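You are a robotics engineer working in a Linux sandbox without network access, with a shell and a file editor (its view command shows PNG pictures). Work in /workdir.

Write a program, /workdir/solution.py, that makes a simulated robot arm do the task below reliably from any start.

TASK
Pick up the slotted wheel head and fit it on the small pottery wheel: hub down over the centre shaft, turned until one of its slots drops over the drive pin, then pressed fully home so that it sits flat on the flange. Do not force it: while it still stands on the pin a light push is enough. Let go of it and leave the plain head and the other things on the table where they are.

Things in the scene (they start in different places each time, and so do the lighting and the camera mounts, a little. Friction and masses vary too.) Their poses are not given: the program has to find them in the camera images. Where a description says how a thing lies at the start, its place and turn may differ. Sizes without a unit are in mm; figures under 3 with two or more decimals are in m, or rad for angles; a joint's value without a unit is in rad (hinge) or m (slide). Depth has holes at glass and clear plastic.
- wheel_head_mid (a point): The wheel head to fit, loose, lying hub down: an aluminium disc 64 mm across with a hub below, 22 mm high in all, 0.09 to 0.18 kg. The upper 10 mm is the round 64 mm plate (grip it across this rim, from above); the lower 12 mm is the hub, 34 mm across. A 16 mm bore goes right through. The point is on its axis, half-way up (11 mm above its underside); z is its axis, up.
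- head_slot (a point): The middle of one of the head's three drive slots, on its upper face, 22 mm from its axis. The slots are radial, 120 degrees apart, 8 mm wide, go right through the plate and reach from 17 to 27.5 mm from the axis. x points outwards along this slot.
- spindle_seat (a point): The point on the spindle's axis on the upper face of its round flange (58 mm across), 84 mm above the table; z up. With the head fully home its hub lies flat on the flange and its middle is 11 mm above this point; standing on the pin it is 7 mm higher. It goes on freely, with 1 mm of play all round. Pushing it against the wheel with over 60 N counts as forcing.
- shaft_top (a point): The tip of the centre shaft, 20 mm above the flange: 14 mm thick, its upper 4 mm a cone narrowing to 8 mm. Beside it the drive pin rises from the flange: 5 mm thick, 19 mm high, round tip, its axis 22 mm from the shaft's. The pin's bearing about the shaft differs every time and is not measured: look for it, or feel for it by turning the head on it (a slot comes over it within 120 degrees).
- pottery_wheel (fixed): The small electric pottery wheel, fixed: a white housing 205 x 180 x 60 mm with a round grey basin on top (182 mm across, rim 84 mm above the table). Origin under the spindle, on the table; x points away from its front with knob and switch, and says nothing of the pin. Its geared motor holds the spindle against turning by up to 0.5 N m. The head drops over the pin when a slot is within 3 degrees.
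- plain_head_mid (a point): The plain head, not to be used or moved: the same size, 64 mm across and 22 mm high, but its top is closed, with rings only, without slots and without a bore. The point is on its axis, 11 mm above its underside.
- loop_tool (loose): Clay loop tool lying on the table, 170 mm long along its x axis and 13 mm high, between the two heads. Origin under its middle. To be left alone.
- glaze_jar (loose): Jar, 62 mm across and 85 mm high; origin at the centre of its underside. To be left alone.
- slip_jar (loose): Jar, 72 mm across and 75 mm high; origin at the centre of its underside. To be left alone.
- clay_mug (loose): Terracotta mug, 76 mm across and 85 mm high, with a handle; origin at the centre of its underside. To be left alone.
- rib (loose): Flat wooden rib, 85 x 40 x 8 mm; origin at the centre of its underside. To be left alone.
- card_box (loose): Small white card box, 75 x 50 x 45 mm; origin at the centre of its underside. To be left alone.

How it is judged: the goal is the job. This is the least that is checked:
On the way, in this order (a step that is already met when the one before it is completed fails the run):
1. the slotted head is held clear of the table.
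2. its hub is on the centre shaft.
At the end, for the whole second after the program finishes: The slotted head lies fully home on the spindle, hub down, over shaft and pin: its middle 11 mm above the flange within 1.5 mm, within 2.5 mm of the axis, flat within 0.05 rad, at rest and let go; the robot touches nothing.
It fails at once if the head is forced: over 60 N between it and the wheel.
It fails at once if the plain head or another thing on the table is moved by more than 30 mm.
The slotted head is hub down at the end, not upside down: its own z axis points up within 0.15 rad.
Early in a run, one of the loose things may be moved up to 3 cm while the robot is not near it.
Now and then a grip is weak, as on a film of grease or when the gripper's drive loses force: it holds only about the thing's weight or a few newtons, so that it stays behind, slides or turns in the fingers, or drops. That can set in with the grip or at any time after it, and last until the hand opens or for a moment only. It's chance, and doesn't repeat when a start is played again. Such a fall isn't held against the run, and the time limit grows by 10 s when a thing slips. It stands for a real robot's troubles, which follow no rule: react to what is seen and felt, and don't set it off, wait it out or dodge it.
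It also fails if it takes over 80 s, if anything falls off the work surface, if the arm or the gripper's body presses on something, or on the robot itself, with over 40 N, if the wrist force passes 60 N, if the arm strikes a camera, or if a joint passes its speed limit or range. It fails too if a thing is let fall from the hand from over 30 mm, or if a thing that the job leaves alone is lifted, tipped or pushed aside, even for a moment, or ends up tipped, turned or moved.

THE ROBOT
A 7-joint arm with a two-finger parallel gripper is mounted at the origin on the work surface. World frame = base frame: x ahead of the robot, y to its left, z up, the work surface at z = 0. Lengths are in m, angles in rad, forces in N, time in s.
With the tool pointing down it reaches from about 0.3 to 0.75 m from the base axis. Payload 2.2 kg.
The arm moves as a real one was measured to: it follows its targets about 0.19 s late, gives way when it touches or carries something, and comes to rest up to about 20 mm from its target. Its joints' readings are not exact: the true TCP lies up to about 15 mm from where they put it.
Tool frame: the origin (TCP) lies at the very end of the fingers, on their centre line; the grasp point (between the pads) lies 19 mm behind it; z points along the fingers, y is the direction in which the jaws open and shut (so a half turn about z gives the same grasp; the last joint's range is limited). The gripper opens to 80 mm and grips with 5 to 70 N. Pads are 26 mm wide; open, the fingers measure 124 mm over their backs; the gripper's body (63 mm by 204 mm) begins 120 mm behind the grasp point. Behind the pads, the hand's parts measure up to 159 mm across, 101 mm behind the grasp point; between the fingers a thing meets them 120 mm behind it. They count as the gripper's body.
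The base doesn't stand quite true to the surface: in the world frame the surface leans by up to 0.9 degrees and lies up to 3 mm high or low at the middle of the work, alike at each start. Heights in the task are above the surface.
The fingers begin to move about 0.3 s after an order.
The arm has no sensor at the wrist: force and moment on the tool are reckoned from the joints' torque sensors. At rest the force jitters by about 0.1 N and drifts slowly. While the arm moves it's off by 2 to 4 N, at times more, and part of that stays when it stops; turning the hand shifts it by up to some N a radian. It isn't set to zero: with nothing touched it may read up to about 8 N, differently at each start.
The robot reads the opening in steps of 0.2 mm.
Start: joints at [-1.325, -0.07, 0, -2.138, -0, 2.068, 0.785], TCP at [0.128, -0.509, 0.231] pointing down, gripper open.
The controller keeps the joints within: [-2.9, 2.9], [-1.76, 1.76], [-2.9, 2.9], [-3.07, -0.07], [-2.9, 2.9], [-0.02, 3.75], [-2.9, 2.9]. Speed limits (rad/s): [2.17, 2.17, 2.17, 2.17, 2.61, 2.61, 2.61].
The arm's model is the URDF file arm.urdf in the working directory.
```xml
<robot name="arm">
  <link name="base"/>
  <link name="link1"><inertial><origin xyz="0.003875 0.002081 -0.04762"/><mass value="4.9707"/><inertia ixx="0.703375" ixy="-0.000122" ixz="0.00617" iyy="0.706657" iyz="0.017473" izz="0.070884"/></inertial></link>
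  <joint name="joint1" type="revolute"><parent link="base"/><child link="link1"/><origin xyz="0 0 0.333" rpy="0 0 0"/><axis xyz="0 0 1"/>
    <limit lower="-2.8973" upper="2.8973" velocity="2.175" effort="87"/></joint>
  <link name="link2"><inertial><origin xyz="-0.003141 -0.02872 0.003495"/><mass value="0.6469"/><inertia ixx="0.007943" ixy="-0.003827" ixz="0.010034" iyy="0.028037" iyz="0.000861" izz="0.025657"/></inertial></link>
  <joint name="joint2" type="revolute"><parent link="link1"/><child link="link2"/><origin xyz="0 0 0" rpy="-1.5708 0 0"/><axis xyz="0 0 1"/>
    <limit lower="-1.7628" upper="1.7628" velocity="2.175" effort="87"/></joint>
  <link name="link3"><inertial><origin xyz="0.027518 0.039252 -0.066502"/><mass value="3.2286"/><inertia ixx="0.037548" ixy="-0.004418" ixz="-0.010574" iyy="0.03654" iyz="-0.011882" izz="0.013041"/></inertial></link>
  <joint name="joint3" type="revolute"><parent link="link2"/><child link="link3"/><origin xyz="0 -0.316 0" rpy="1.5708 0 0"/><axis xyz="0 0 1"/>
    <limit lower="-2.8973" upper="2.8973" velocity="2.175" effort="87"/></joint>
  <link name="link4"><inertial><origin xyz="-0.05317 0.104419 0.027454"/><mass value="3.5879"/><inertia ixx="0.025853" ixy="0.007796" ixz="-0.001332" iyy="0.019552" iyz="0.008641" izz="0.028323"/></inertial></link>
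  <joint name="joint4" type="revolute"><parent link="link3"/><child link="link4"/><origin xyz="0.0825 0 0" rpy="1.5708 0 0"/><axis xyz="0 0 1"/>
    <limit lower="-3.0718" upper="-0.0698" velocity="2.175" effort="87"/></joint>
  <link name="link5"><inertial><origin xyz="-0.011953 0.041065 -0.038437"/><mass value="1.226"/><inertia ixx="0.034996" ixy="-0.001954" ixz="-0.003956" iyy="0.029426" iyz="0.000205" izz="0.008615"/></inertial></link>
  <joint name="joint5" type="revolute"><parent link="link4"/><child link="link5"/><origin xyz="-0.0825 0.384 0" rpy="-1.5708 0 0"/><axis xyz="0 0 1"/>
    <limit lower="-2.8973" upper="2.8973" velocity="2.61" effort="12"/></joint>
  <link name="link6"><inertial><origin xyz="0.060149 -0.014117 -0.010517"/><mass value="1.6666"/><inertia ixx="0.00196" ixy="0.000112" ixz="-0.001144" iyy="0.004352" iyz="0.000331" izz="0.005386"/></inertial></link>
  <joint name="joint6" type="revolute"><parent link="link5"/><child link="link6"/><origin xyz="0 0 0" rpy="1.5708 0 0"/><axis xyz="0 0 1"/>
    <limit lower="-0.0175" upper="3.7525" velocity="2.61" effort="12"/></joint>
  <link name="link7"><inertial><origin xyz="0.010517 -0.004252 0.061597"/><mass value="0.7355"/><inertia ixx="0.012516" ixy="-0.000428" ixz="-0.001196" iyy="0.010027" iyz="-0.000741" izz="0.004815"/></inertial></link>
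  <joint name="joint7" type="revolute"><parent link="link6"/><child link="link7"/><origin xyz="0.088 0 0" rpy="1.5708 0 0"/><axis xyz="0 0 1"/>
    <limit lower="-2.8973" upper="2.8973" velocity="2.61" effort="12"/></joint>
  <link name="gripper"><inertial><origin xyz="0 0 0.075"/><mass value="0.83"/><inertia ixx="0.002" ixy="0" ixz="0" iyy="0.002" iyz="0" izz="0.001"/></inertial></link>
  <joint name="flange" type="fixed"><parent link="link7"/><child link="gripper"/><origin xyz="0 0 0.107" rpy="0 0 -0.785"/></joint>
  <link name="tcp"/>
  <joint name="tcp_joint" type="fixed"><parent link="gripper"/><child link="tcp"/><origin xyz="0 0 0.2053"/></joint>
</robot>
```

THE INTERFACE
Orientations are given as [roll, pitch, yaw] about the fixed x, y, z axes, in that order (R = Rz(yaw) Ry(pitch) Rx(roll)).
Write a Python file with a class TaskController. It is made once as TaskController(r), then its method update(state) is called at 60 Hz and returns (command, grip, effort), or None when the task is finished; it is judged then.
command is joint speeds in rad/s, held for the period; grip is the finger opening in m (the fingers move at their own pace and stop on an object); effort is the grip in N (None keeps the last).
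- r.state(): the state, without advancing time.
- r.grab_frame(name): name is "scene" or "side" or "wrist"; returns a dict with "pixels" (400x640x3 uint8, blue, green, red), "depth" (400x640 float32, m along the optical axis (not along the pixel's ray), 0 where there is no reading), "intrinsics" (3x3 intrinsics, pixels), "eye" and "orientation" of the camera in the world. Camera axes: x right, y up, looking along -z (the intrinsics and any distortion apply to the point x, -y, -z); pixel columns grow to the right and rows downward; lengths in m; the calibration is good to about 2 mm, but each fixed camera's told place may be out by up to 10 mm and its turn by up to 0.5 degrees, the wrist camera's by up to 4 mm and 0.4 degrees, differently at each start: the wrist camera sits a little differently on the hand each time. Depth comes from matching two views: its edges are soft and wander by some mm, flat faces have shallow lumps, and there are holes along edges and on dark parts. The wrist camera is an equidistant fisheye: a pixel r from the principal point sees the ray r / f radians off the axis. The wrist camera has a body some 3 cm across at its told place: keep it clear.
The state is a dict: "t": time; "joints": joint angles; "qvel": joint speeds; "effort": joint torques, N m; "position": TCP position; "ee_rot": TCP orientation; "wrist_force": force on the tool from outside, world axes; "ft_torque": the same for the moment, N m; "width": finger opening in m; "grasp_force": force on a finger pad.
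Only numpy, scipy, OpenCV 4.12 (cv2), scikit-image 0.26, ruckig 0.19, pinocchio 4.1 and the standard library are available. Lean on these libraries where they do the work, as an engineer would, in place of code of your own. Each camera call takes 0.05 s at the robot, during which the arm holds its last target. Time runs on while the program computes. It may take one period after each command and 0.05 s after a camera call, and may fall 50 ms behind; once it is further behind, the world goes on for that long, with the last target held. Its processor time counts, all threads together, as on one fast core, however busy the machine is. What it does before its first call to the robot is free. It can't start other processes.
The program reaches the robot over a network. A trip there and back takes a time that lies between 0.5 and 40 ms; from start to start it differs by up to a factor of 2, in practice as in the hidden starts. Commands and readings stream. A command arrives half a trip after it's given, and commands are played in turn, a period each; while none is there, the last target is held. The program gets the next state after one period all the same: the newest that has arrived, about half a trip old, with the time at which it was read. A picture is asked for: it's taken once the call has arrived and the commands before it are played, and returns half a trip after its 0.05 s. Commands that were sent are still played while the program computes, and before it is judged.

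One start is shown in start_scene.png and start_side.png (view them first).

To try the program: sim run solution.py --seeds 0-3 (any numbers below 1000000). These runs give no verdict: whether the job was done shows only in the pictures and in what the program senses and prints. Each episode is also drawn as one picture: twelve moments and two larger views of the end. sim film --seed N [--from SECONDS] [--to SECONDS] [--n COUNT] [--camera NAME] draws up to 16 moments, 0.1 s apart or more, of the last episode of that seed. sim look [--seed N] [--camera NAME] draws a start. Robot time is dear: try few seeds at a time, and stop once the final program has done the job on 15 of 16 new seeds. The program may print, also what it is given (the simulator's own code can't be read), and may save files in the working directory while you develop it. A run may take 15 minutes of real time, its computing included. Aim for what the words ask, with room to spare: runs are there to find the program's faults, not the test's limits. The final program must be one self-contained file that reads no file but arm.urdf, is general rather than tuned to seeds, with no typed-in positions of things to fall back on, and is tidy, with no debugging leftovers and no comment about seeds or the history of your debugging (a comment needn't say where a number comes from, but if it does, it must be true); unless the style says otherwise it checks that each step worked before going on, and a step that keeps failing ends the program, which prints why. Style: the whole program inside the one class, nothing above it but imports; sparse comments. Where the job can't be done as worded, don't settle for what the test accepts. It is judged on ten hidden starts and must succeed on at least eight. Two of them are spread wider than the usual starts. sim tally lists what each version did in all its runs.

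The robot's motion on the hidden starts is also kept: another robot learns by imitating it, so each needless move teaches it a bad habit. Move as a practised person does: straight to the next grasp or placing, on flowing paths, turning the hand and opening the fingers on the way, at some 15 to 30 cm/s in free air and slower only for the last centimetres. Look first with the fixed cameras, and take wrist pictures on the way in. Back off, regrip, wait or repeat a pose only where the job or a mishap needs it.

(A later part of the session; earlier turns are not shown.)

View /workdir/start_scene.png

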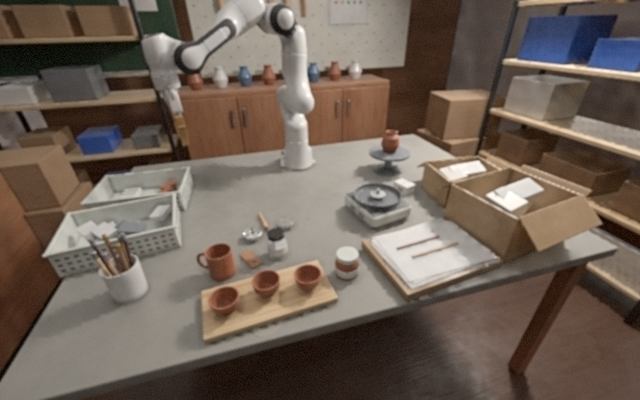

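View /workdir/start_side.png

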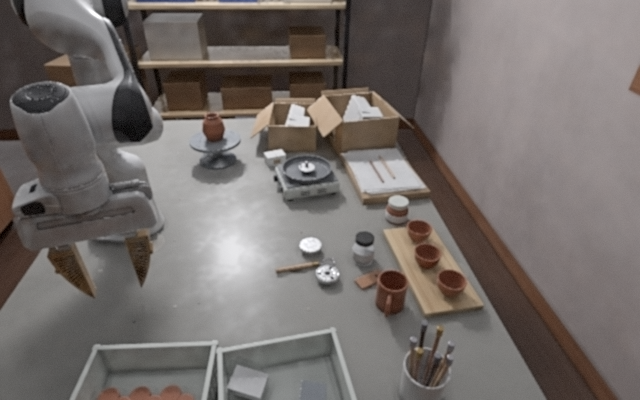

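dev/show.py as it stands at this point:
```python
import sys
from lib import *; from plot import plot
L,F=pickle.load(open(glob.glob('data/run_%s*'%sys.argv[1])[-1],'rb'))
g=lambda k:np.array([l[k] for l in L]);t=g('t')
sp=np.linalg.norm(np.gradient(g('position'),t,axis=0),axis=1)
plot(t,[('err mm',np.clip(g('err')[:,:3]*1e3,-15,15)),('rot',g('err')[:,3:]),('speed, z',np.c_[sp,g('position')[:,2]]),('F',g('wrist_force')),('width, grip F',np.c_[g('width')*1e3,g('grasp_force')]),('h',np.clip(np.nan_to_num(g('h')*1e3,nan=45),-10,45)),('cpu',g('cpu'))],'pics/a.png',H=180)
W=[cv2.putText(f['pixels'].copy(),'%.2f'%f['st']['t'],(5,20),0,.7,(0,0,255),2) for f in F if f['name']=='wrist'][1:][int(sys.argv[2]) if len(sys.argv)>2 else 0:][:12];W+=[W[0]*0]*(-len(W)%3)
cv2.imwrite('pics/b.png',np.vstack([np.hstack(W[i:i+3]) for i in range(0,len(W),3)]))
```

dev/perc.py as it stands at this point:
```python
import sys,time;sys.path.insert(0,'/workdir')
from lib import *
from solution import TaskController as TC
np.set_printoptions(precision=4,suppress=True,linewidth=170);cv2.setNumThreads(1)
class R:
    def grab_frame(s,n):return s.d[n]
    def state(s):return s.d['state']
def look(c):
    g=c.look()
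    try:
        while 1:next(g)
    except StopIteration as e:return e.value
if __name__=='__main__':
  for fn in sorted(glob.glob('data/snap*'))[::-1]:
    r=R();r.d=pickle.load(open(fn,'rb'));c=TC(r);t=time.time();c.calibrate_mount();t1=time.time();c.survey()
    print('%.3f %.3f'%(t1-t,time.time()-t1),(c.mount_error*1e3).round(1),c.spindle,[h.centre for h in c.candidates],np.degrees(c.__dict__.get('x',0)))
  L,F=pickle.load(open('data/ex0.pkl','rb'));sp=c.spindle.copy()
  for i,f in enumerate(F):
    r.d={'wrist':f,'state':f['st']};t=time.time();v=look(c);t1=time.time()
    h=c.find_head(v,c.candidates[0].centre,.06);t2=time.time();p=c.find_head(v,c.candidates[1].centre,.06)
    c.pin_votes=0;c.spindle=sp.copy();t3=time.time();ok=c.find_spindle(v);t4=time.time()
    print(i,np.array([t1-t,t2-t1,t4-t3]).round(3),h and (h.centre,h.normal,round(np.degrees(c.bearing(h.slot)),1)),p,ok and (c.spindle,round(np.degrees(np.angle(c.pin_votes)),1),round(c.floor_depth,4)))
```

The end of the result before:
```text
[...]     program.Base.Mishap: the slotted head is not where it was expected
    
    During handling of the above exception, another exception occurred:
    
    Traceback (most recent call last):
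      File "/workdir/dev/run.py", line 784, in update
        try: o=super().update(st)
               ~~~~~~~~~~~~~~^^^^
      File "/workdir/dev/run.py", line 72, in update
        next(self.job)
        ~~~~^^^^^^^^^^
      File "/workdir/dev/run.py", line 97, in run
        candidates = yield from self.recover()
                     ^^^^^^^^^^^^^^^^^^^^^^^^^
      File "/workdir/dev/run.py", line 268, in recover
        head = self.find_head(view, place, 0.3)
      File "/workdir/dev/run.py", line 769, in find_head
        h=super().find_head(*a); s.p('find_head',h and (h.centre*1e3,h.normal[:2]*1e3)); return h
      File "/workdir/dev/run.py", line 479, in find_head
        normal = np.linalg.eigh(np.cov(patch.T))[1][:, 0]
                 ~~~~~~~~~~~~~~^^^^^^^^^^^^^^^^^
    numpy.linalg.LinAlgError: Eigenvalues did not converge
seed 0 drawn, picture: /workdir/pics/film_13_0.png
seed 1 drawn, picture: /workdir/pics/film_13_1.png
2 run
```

```bash
cd /workdir; python dev/show.py 4660; cp pics/a.png pics/c.png; python dev/show.py 4653
```

View /workdir/pics/film_13_0.png

View /workdir/pics/c.png

View /workdir/pics/b.png

View /workdir/pics/a.png

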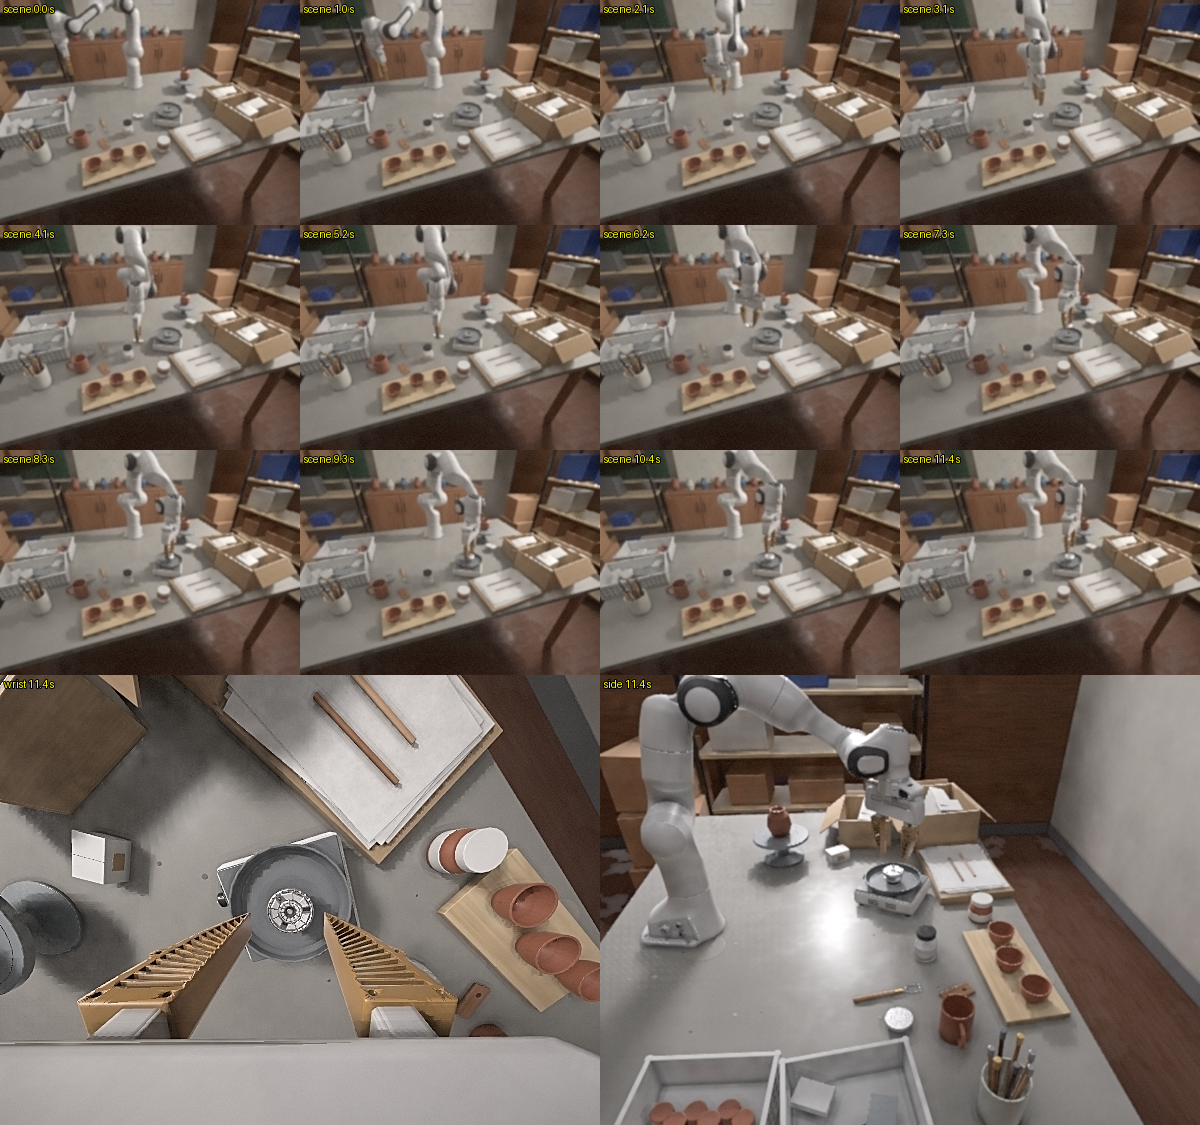

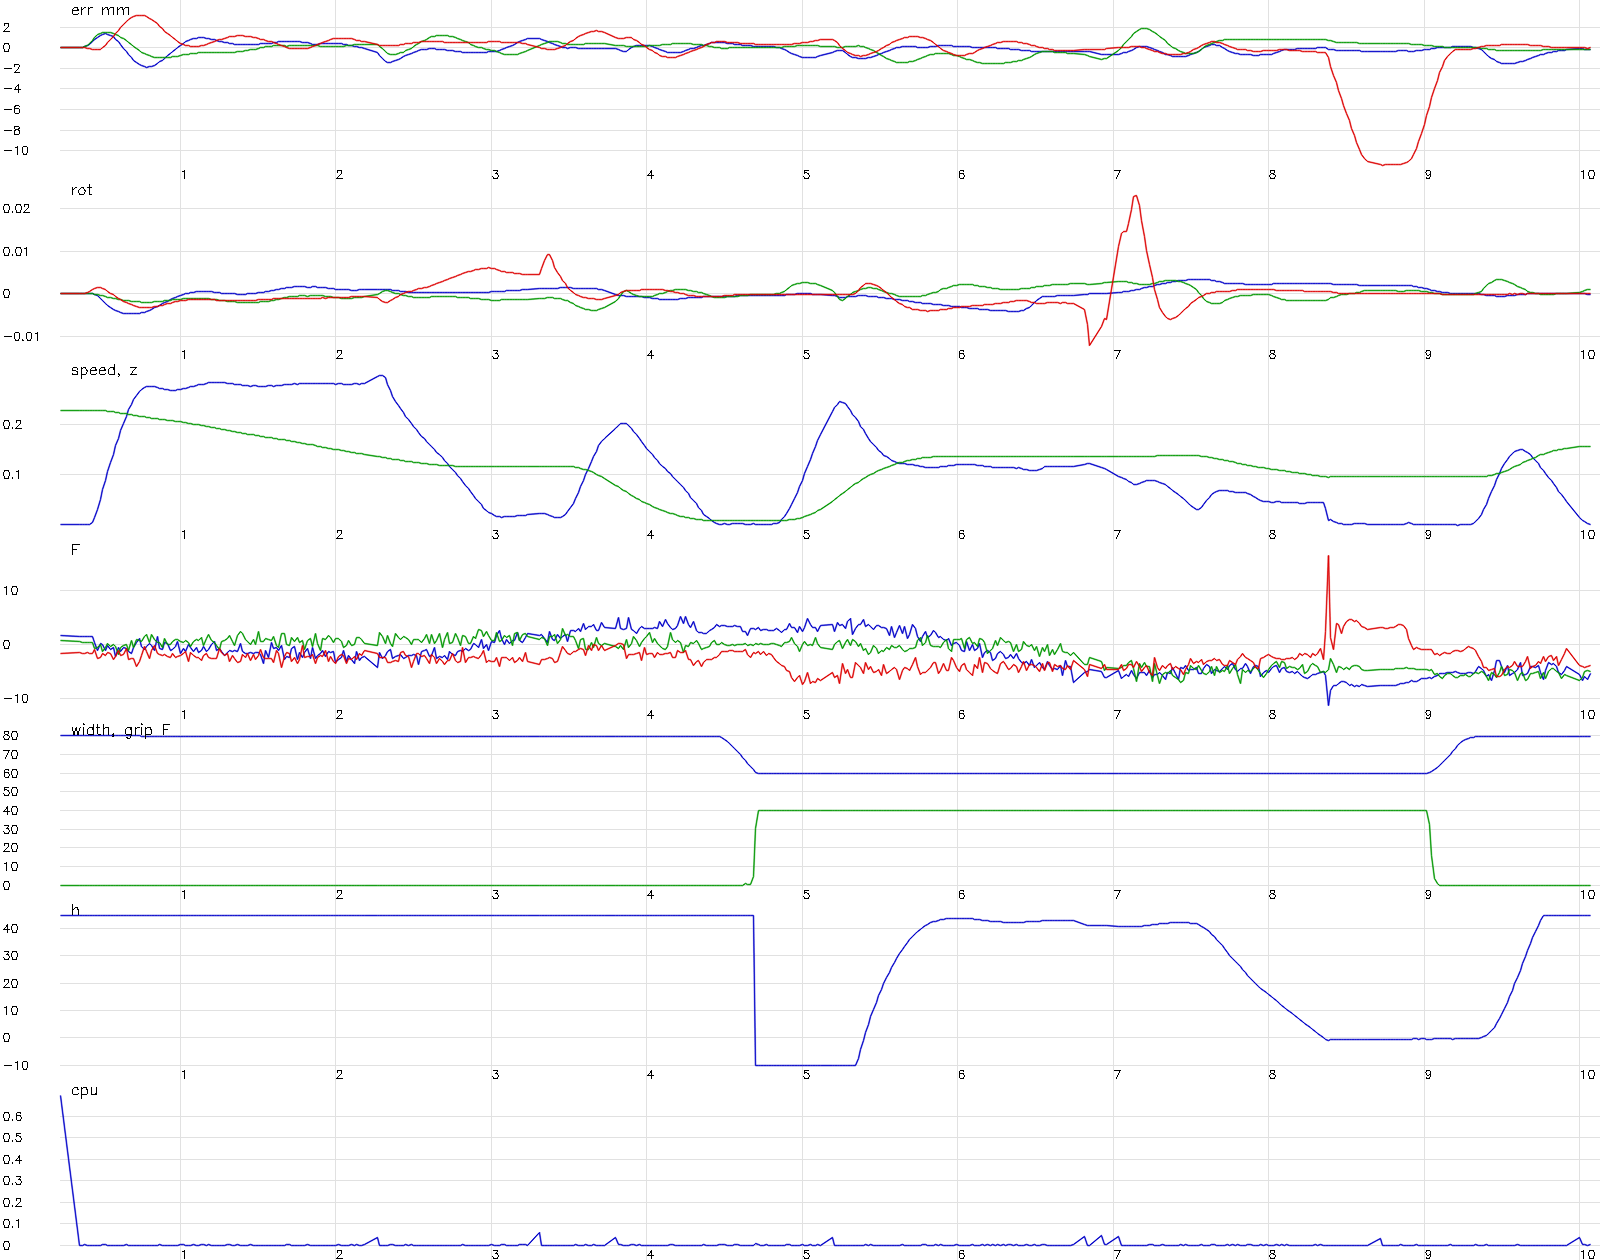

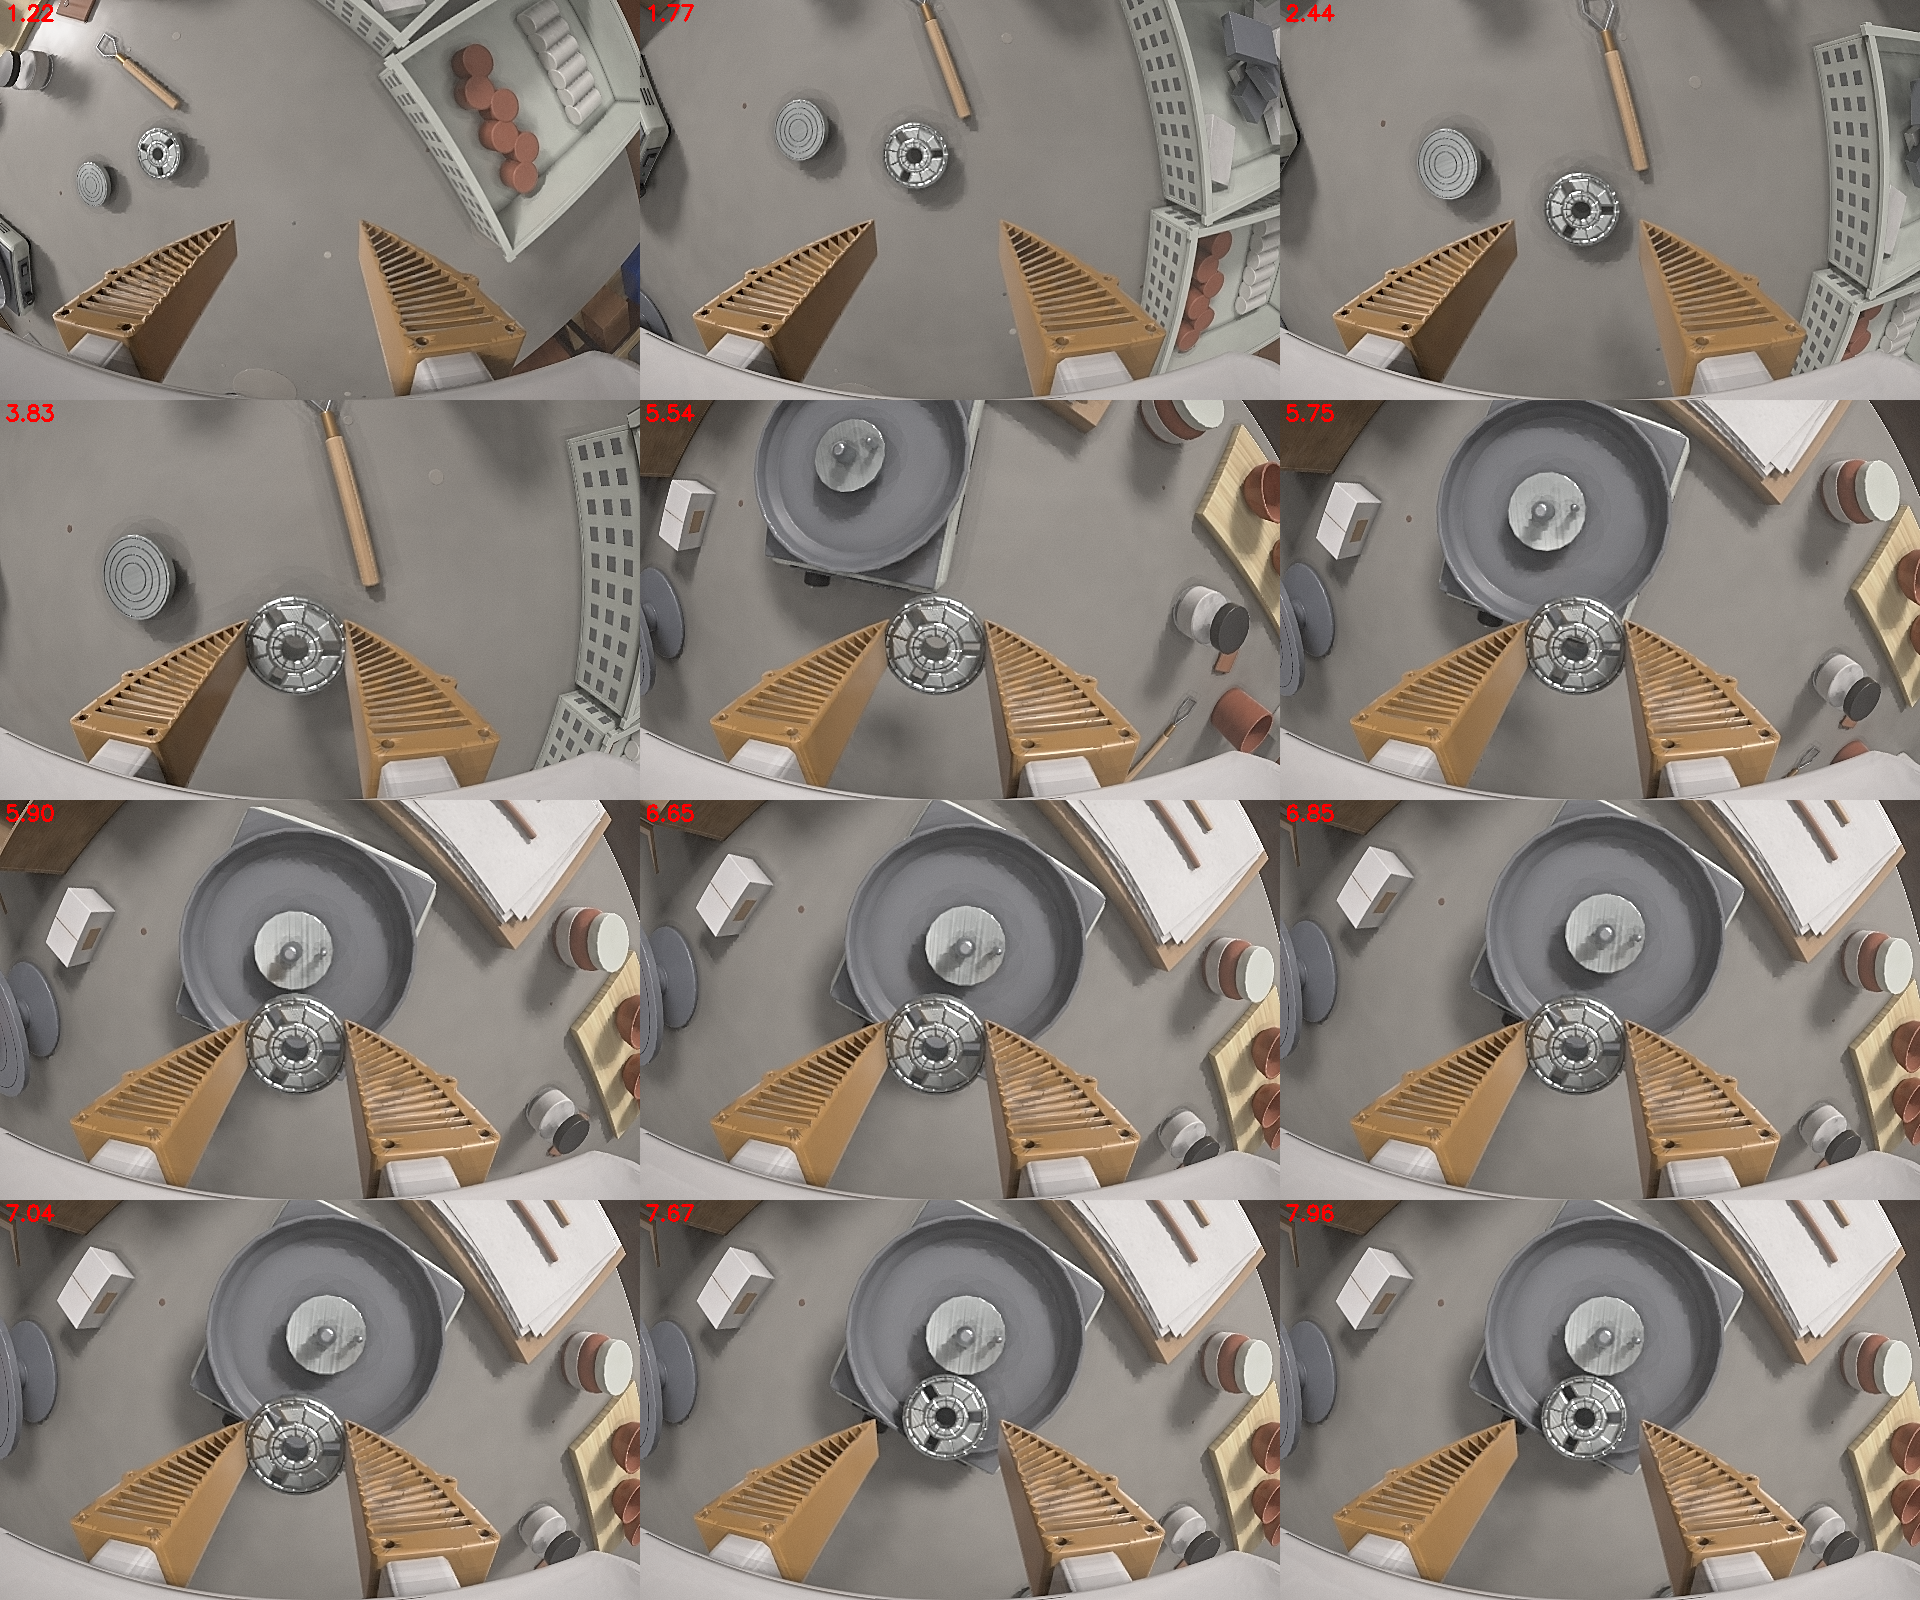

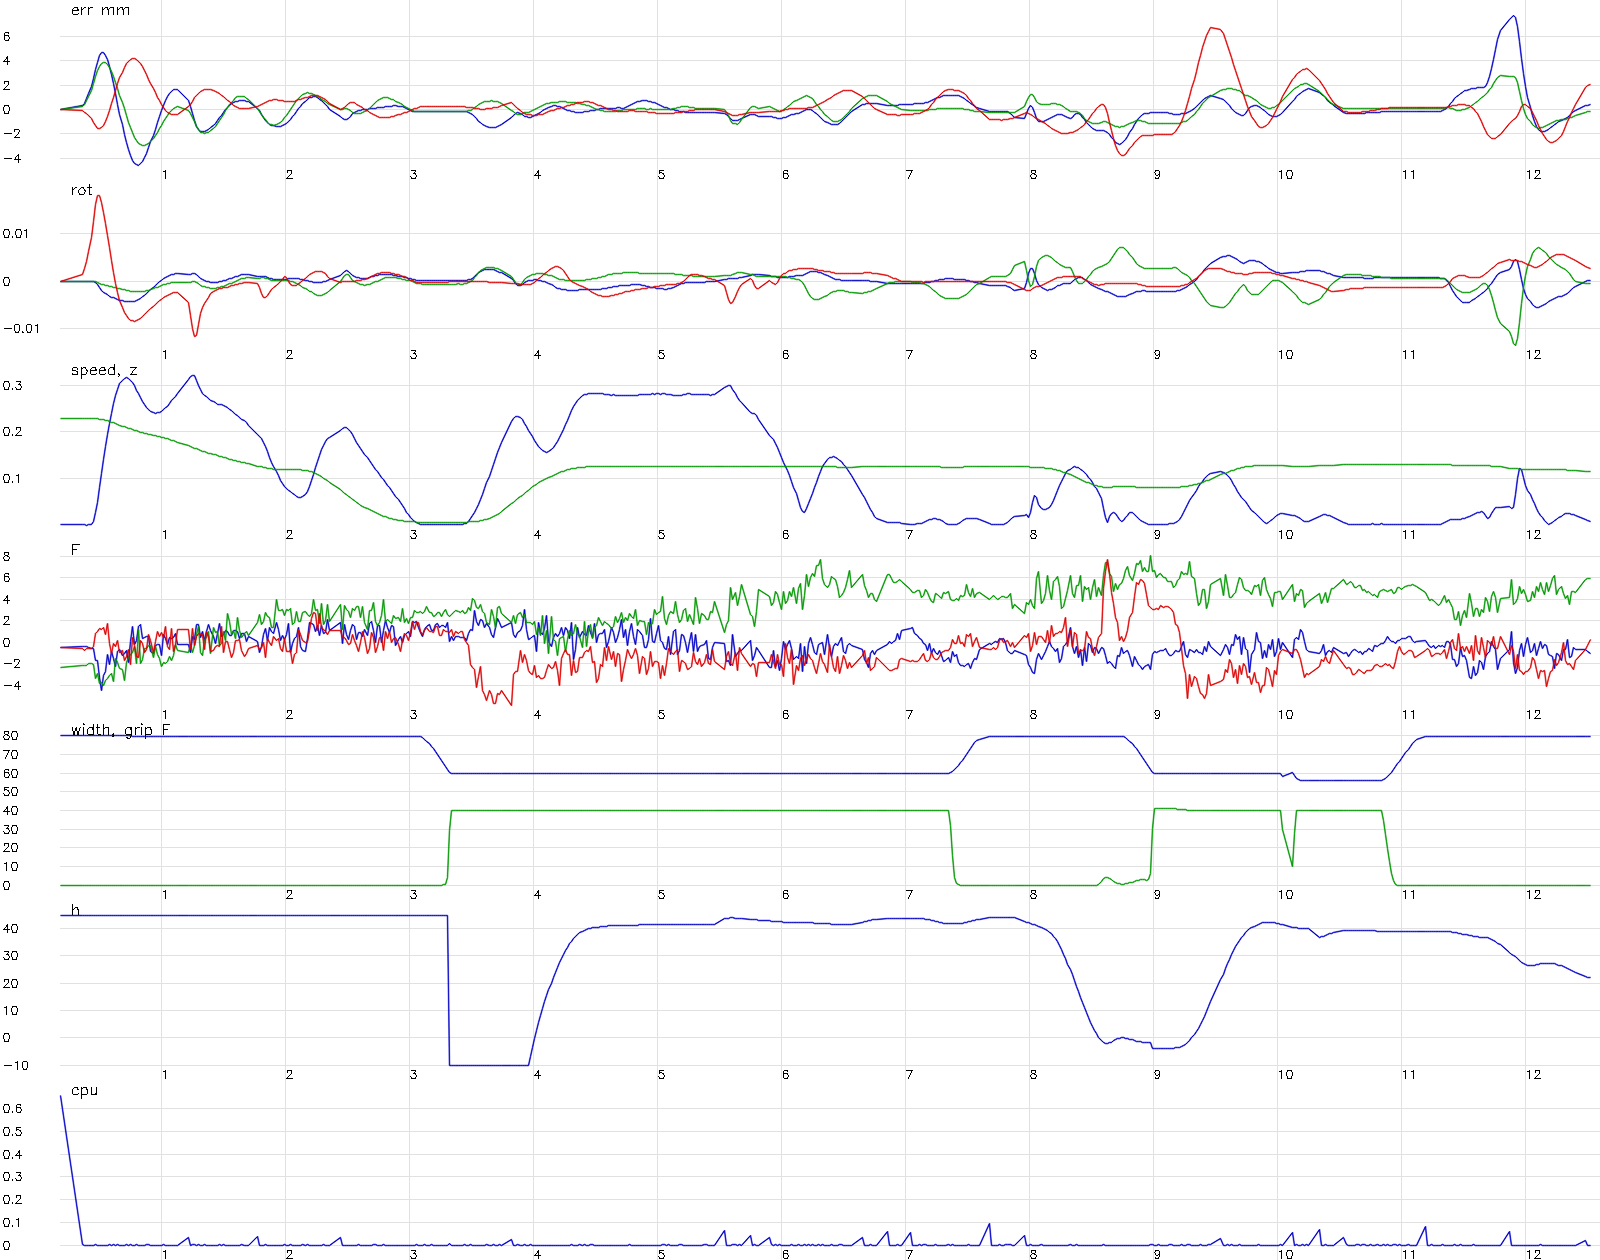

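```bash
cd /workdir; cat > dev/rp.py <<'E'
from perc import *
from types import SimpleNamespace as NS
def load(name):
    L,F=pickle.load(open(glob.glob('data/run_%s*'%name)[-1],'rb'));r=R();r.d={f['name']:f for f in F[:3]};r.d['state']=F[0]['st']
    c=TC(r);c.state=F[0]['st'];c.calibrate_mount();c.survey();W=[f for f in F[3:] if f['name']=='wrist']
    def view(i):
        r.d={'wrist':W[i],'state':W[i]['st']};return look(c)
    return c,view,W,L
E
cat > dev/d1.py <<'E'
from rp import *
c,view,W,L=load('4653');print(c.mount_error,c.spindle,c.candidates[0].centre)
v=view(5);a=c.relief(v,c.spindle,c.up,70)[...,2];T=[hmap(np.nan_to_num(a,nan=-1),-.03,.03)]
v=view(0);a=c.relief(v,c.candidates[0].centre,c.up,70)[...,2];T+=[hmap(np.nan_to_num(a,nan=-1),-.03,.03)]
print(c.fit_disc(v,np.array([.409,-.29,.0237]),c.up,.032) is not None)
for i in(-1,-2,-3):
    v=view(i);T+=[cv2.resize(W[i]['pixels'][130:300,220:390],(141,141))]
c,view,W,L=load('4660');v=view(0);h=c.find_head(v,c.candidates[0].centre,.06)
U=[]
for pts,hh in((c.clutter,c.candidates[0]),(c.obstacles(v),h)):
    l=(pts-hh.centre)@c.axes(hh.normal);k=(abs(l[:,:2]).max(1)<.1)&(l[:,2]>.0035-.022);l=l[k];z=np.full((141,141),-1.);z[(l[:,1]*700+70).astype(int),(l[:,0]*700+70).astype(int)]=l[:,2]+.022;U.append(hmap(z,0,.03))
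U+=[cv2.resize(W[0]['pixels'],(423,141))]
cv2.imwrite('pics/a.png',cv2.resize(np.vstack([np.hstack(T),np.hstack(U)]),None,fx=2.5,fy=2.5,interpolation=0))
E
python dev/d1.py
```

View /workdir/pics/a.png

```text
[-0.0012 -0.0028  0.0001] [0.566  0.202  0.0789] [ 0.398 -0.282  0.012]
True
```

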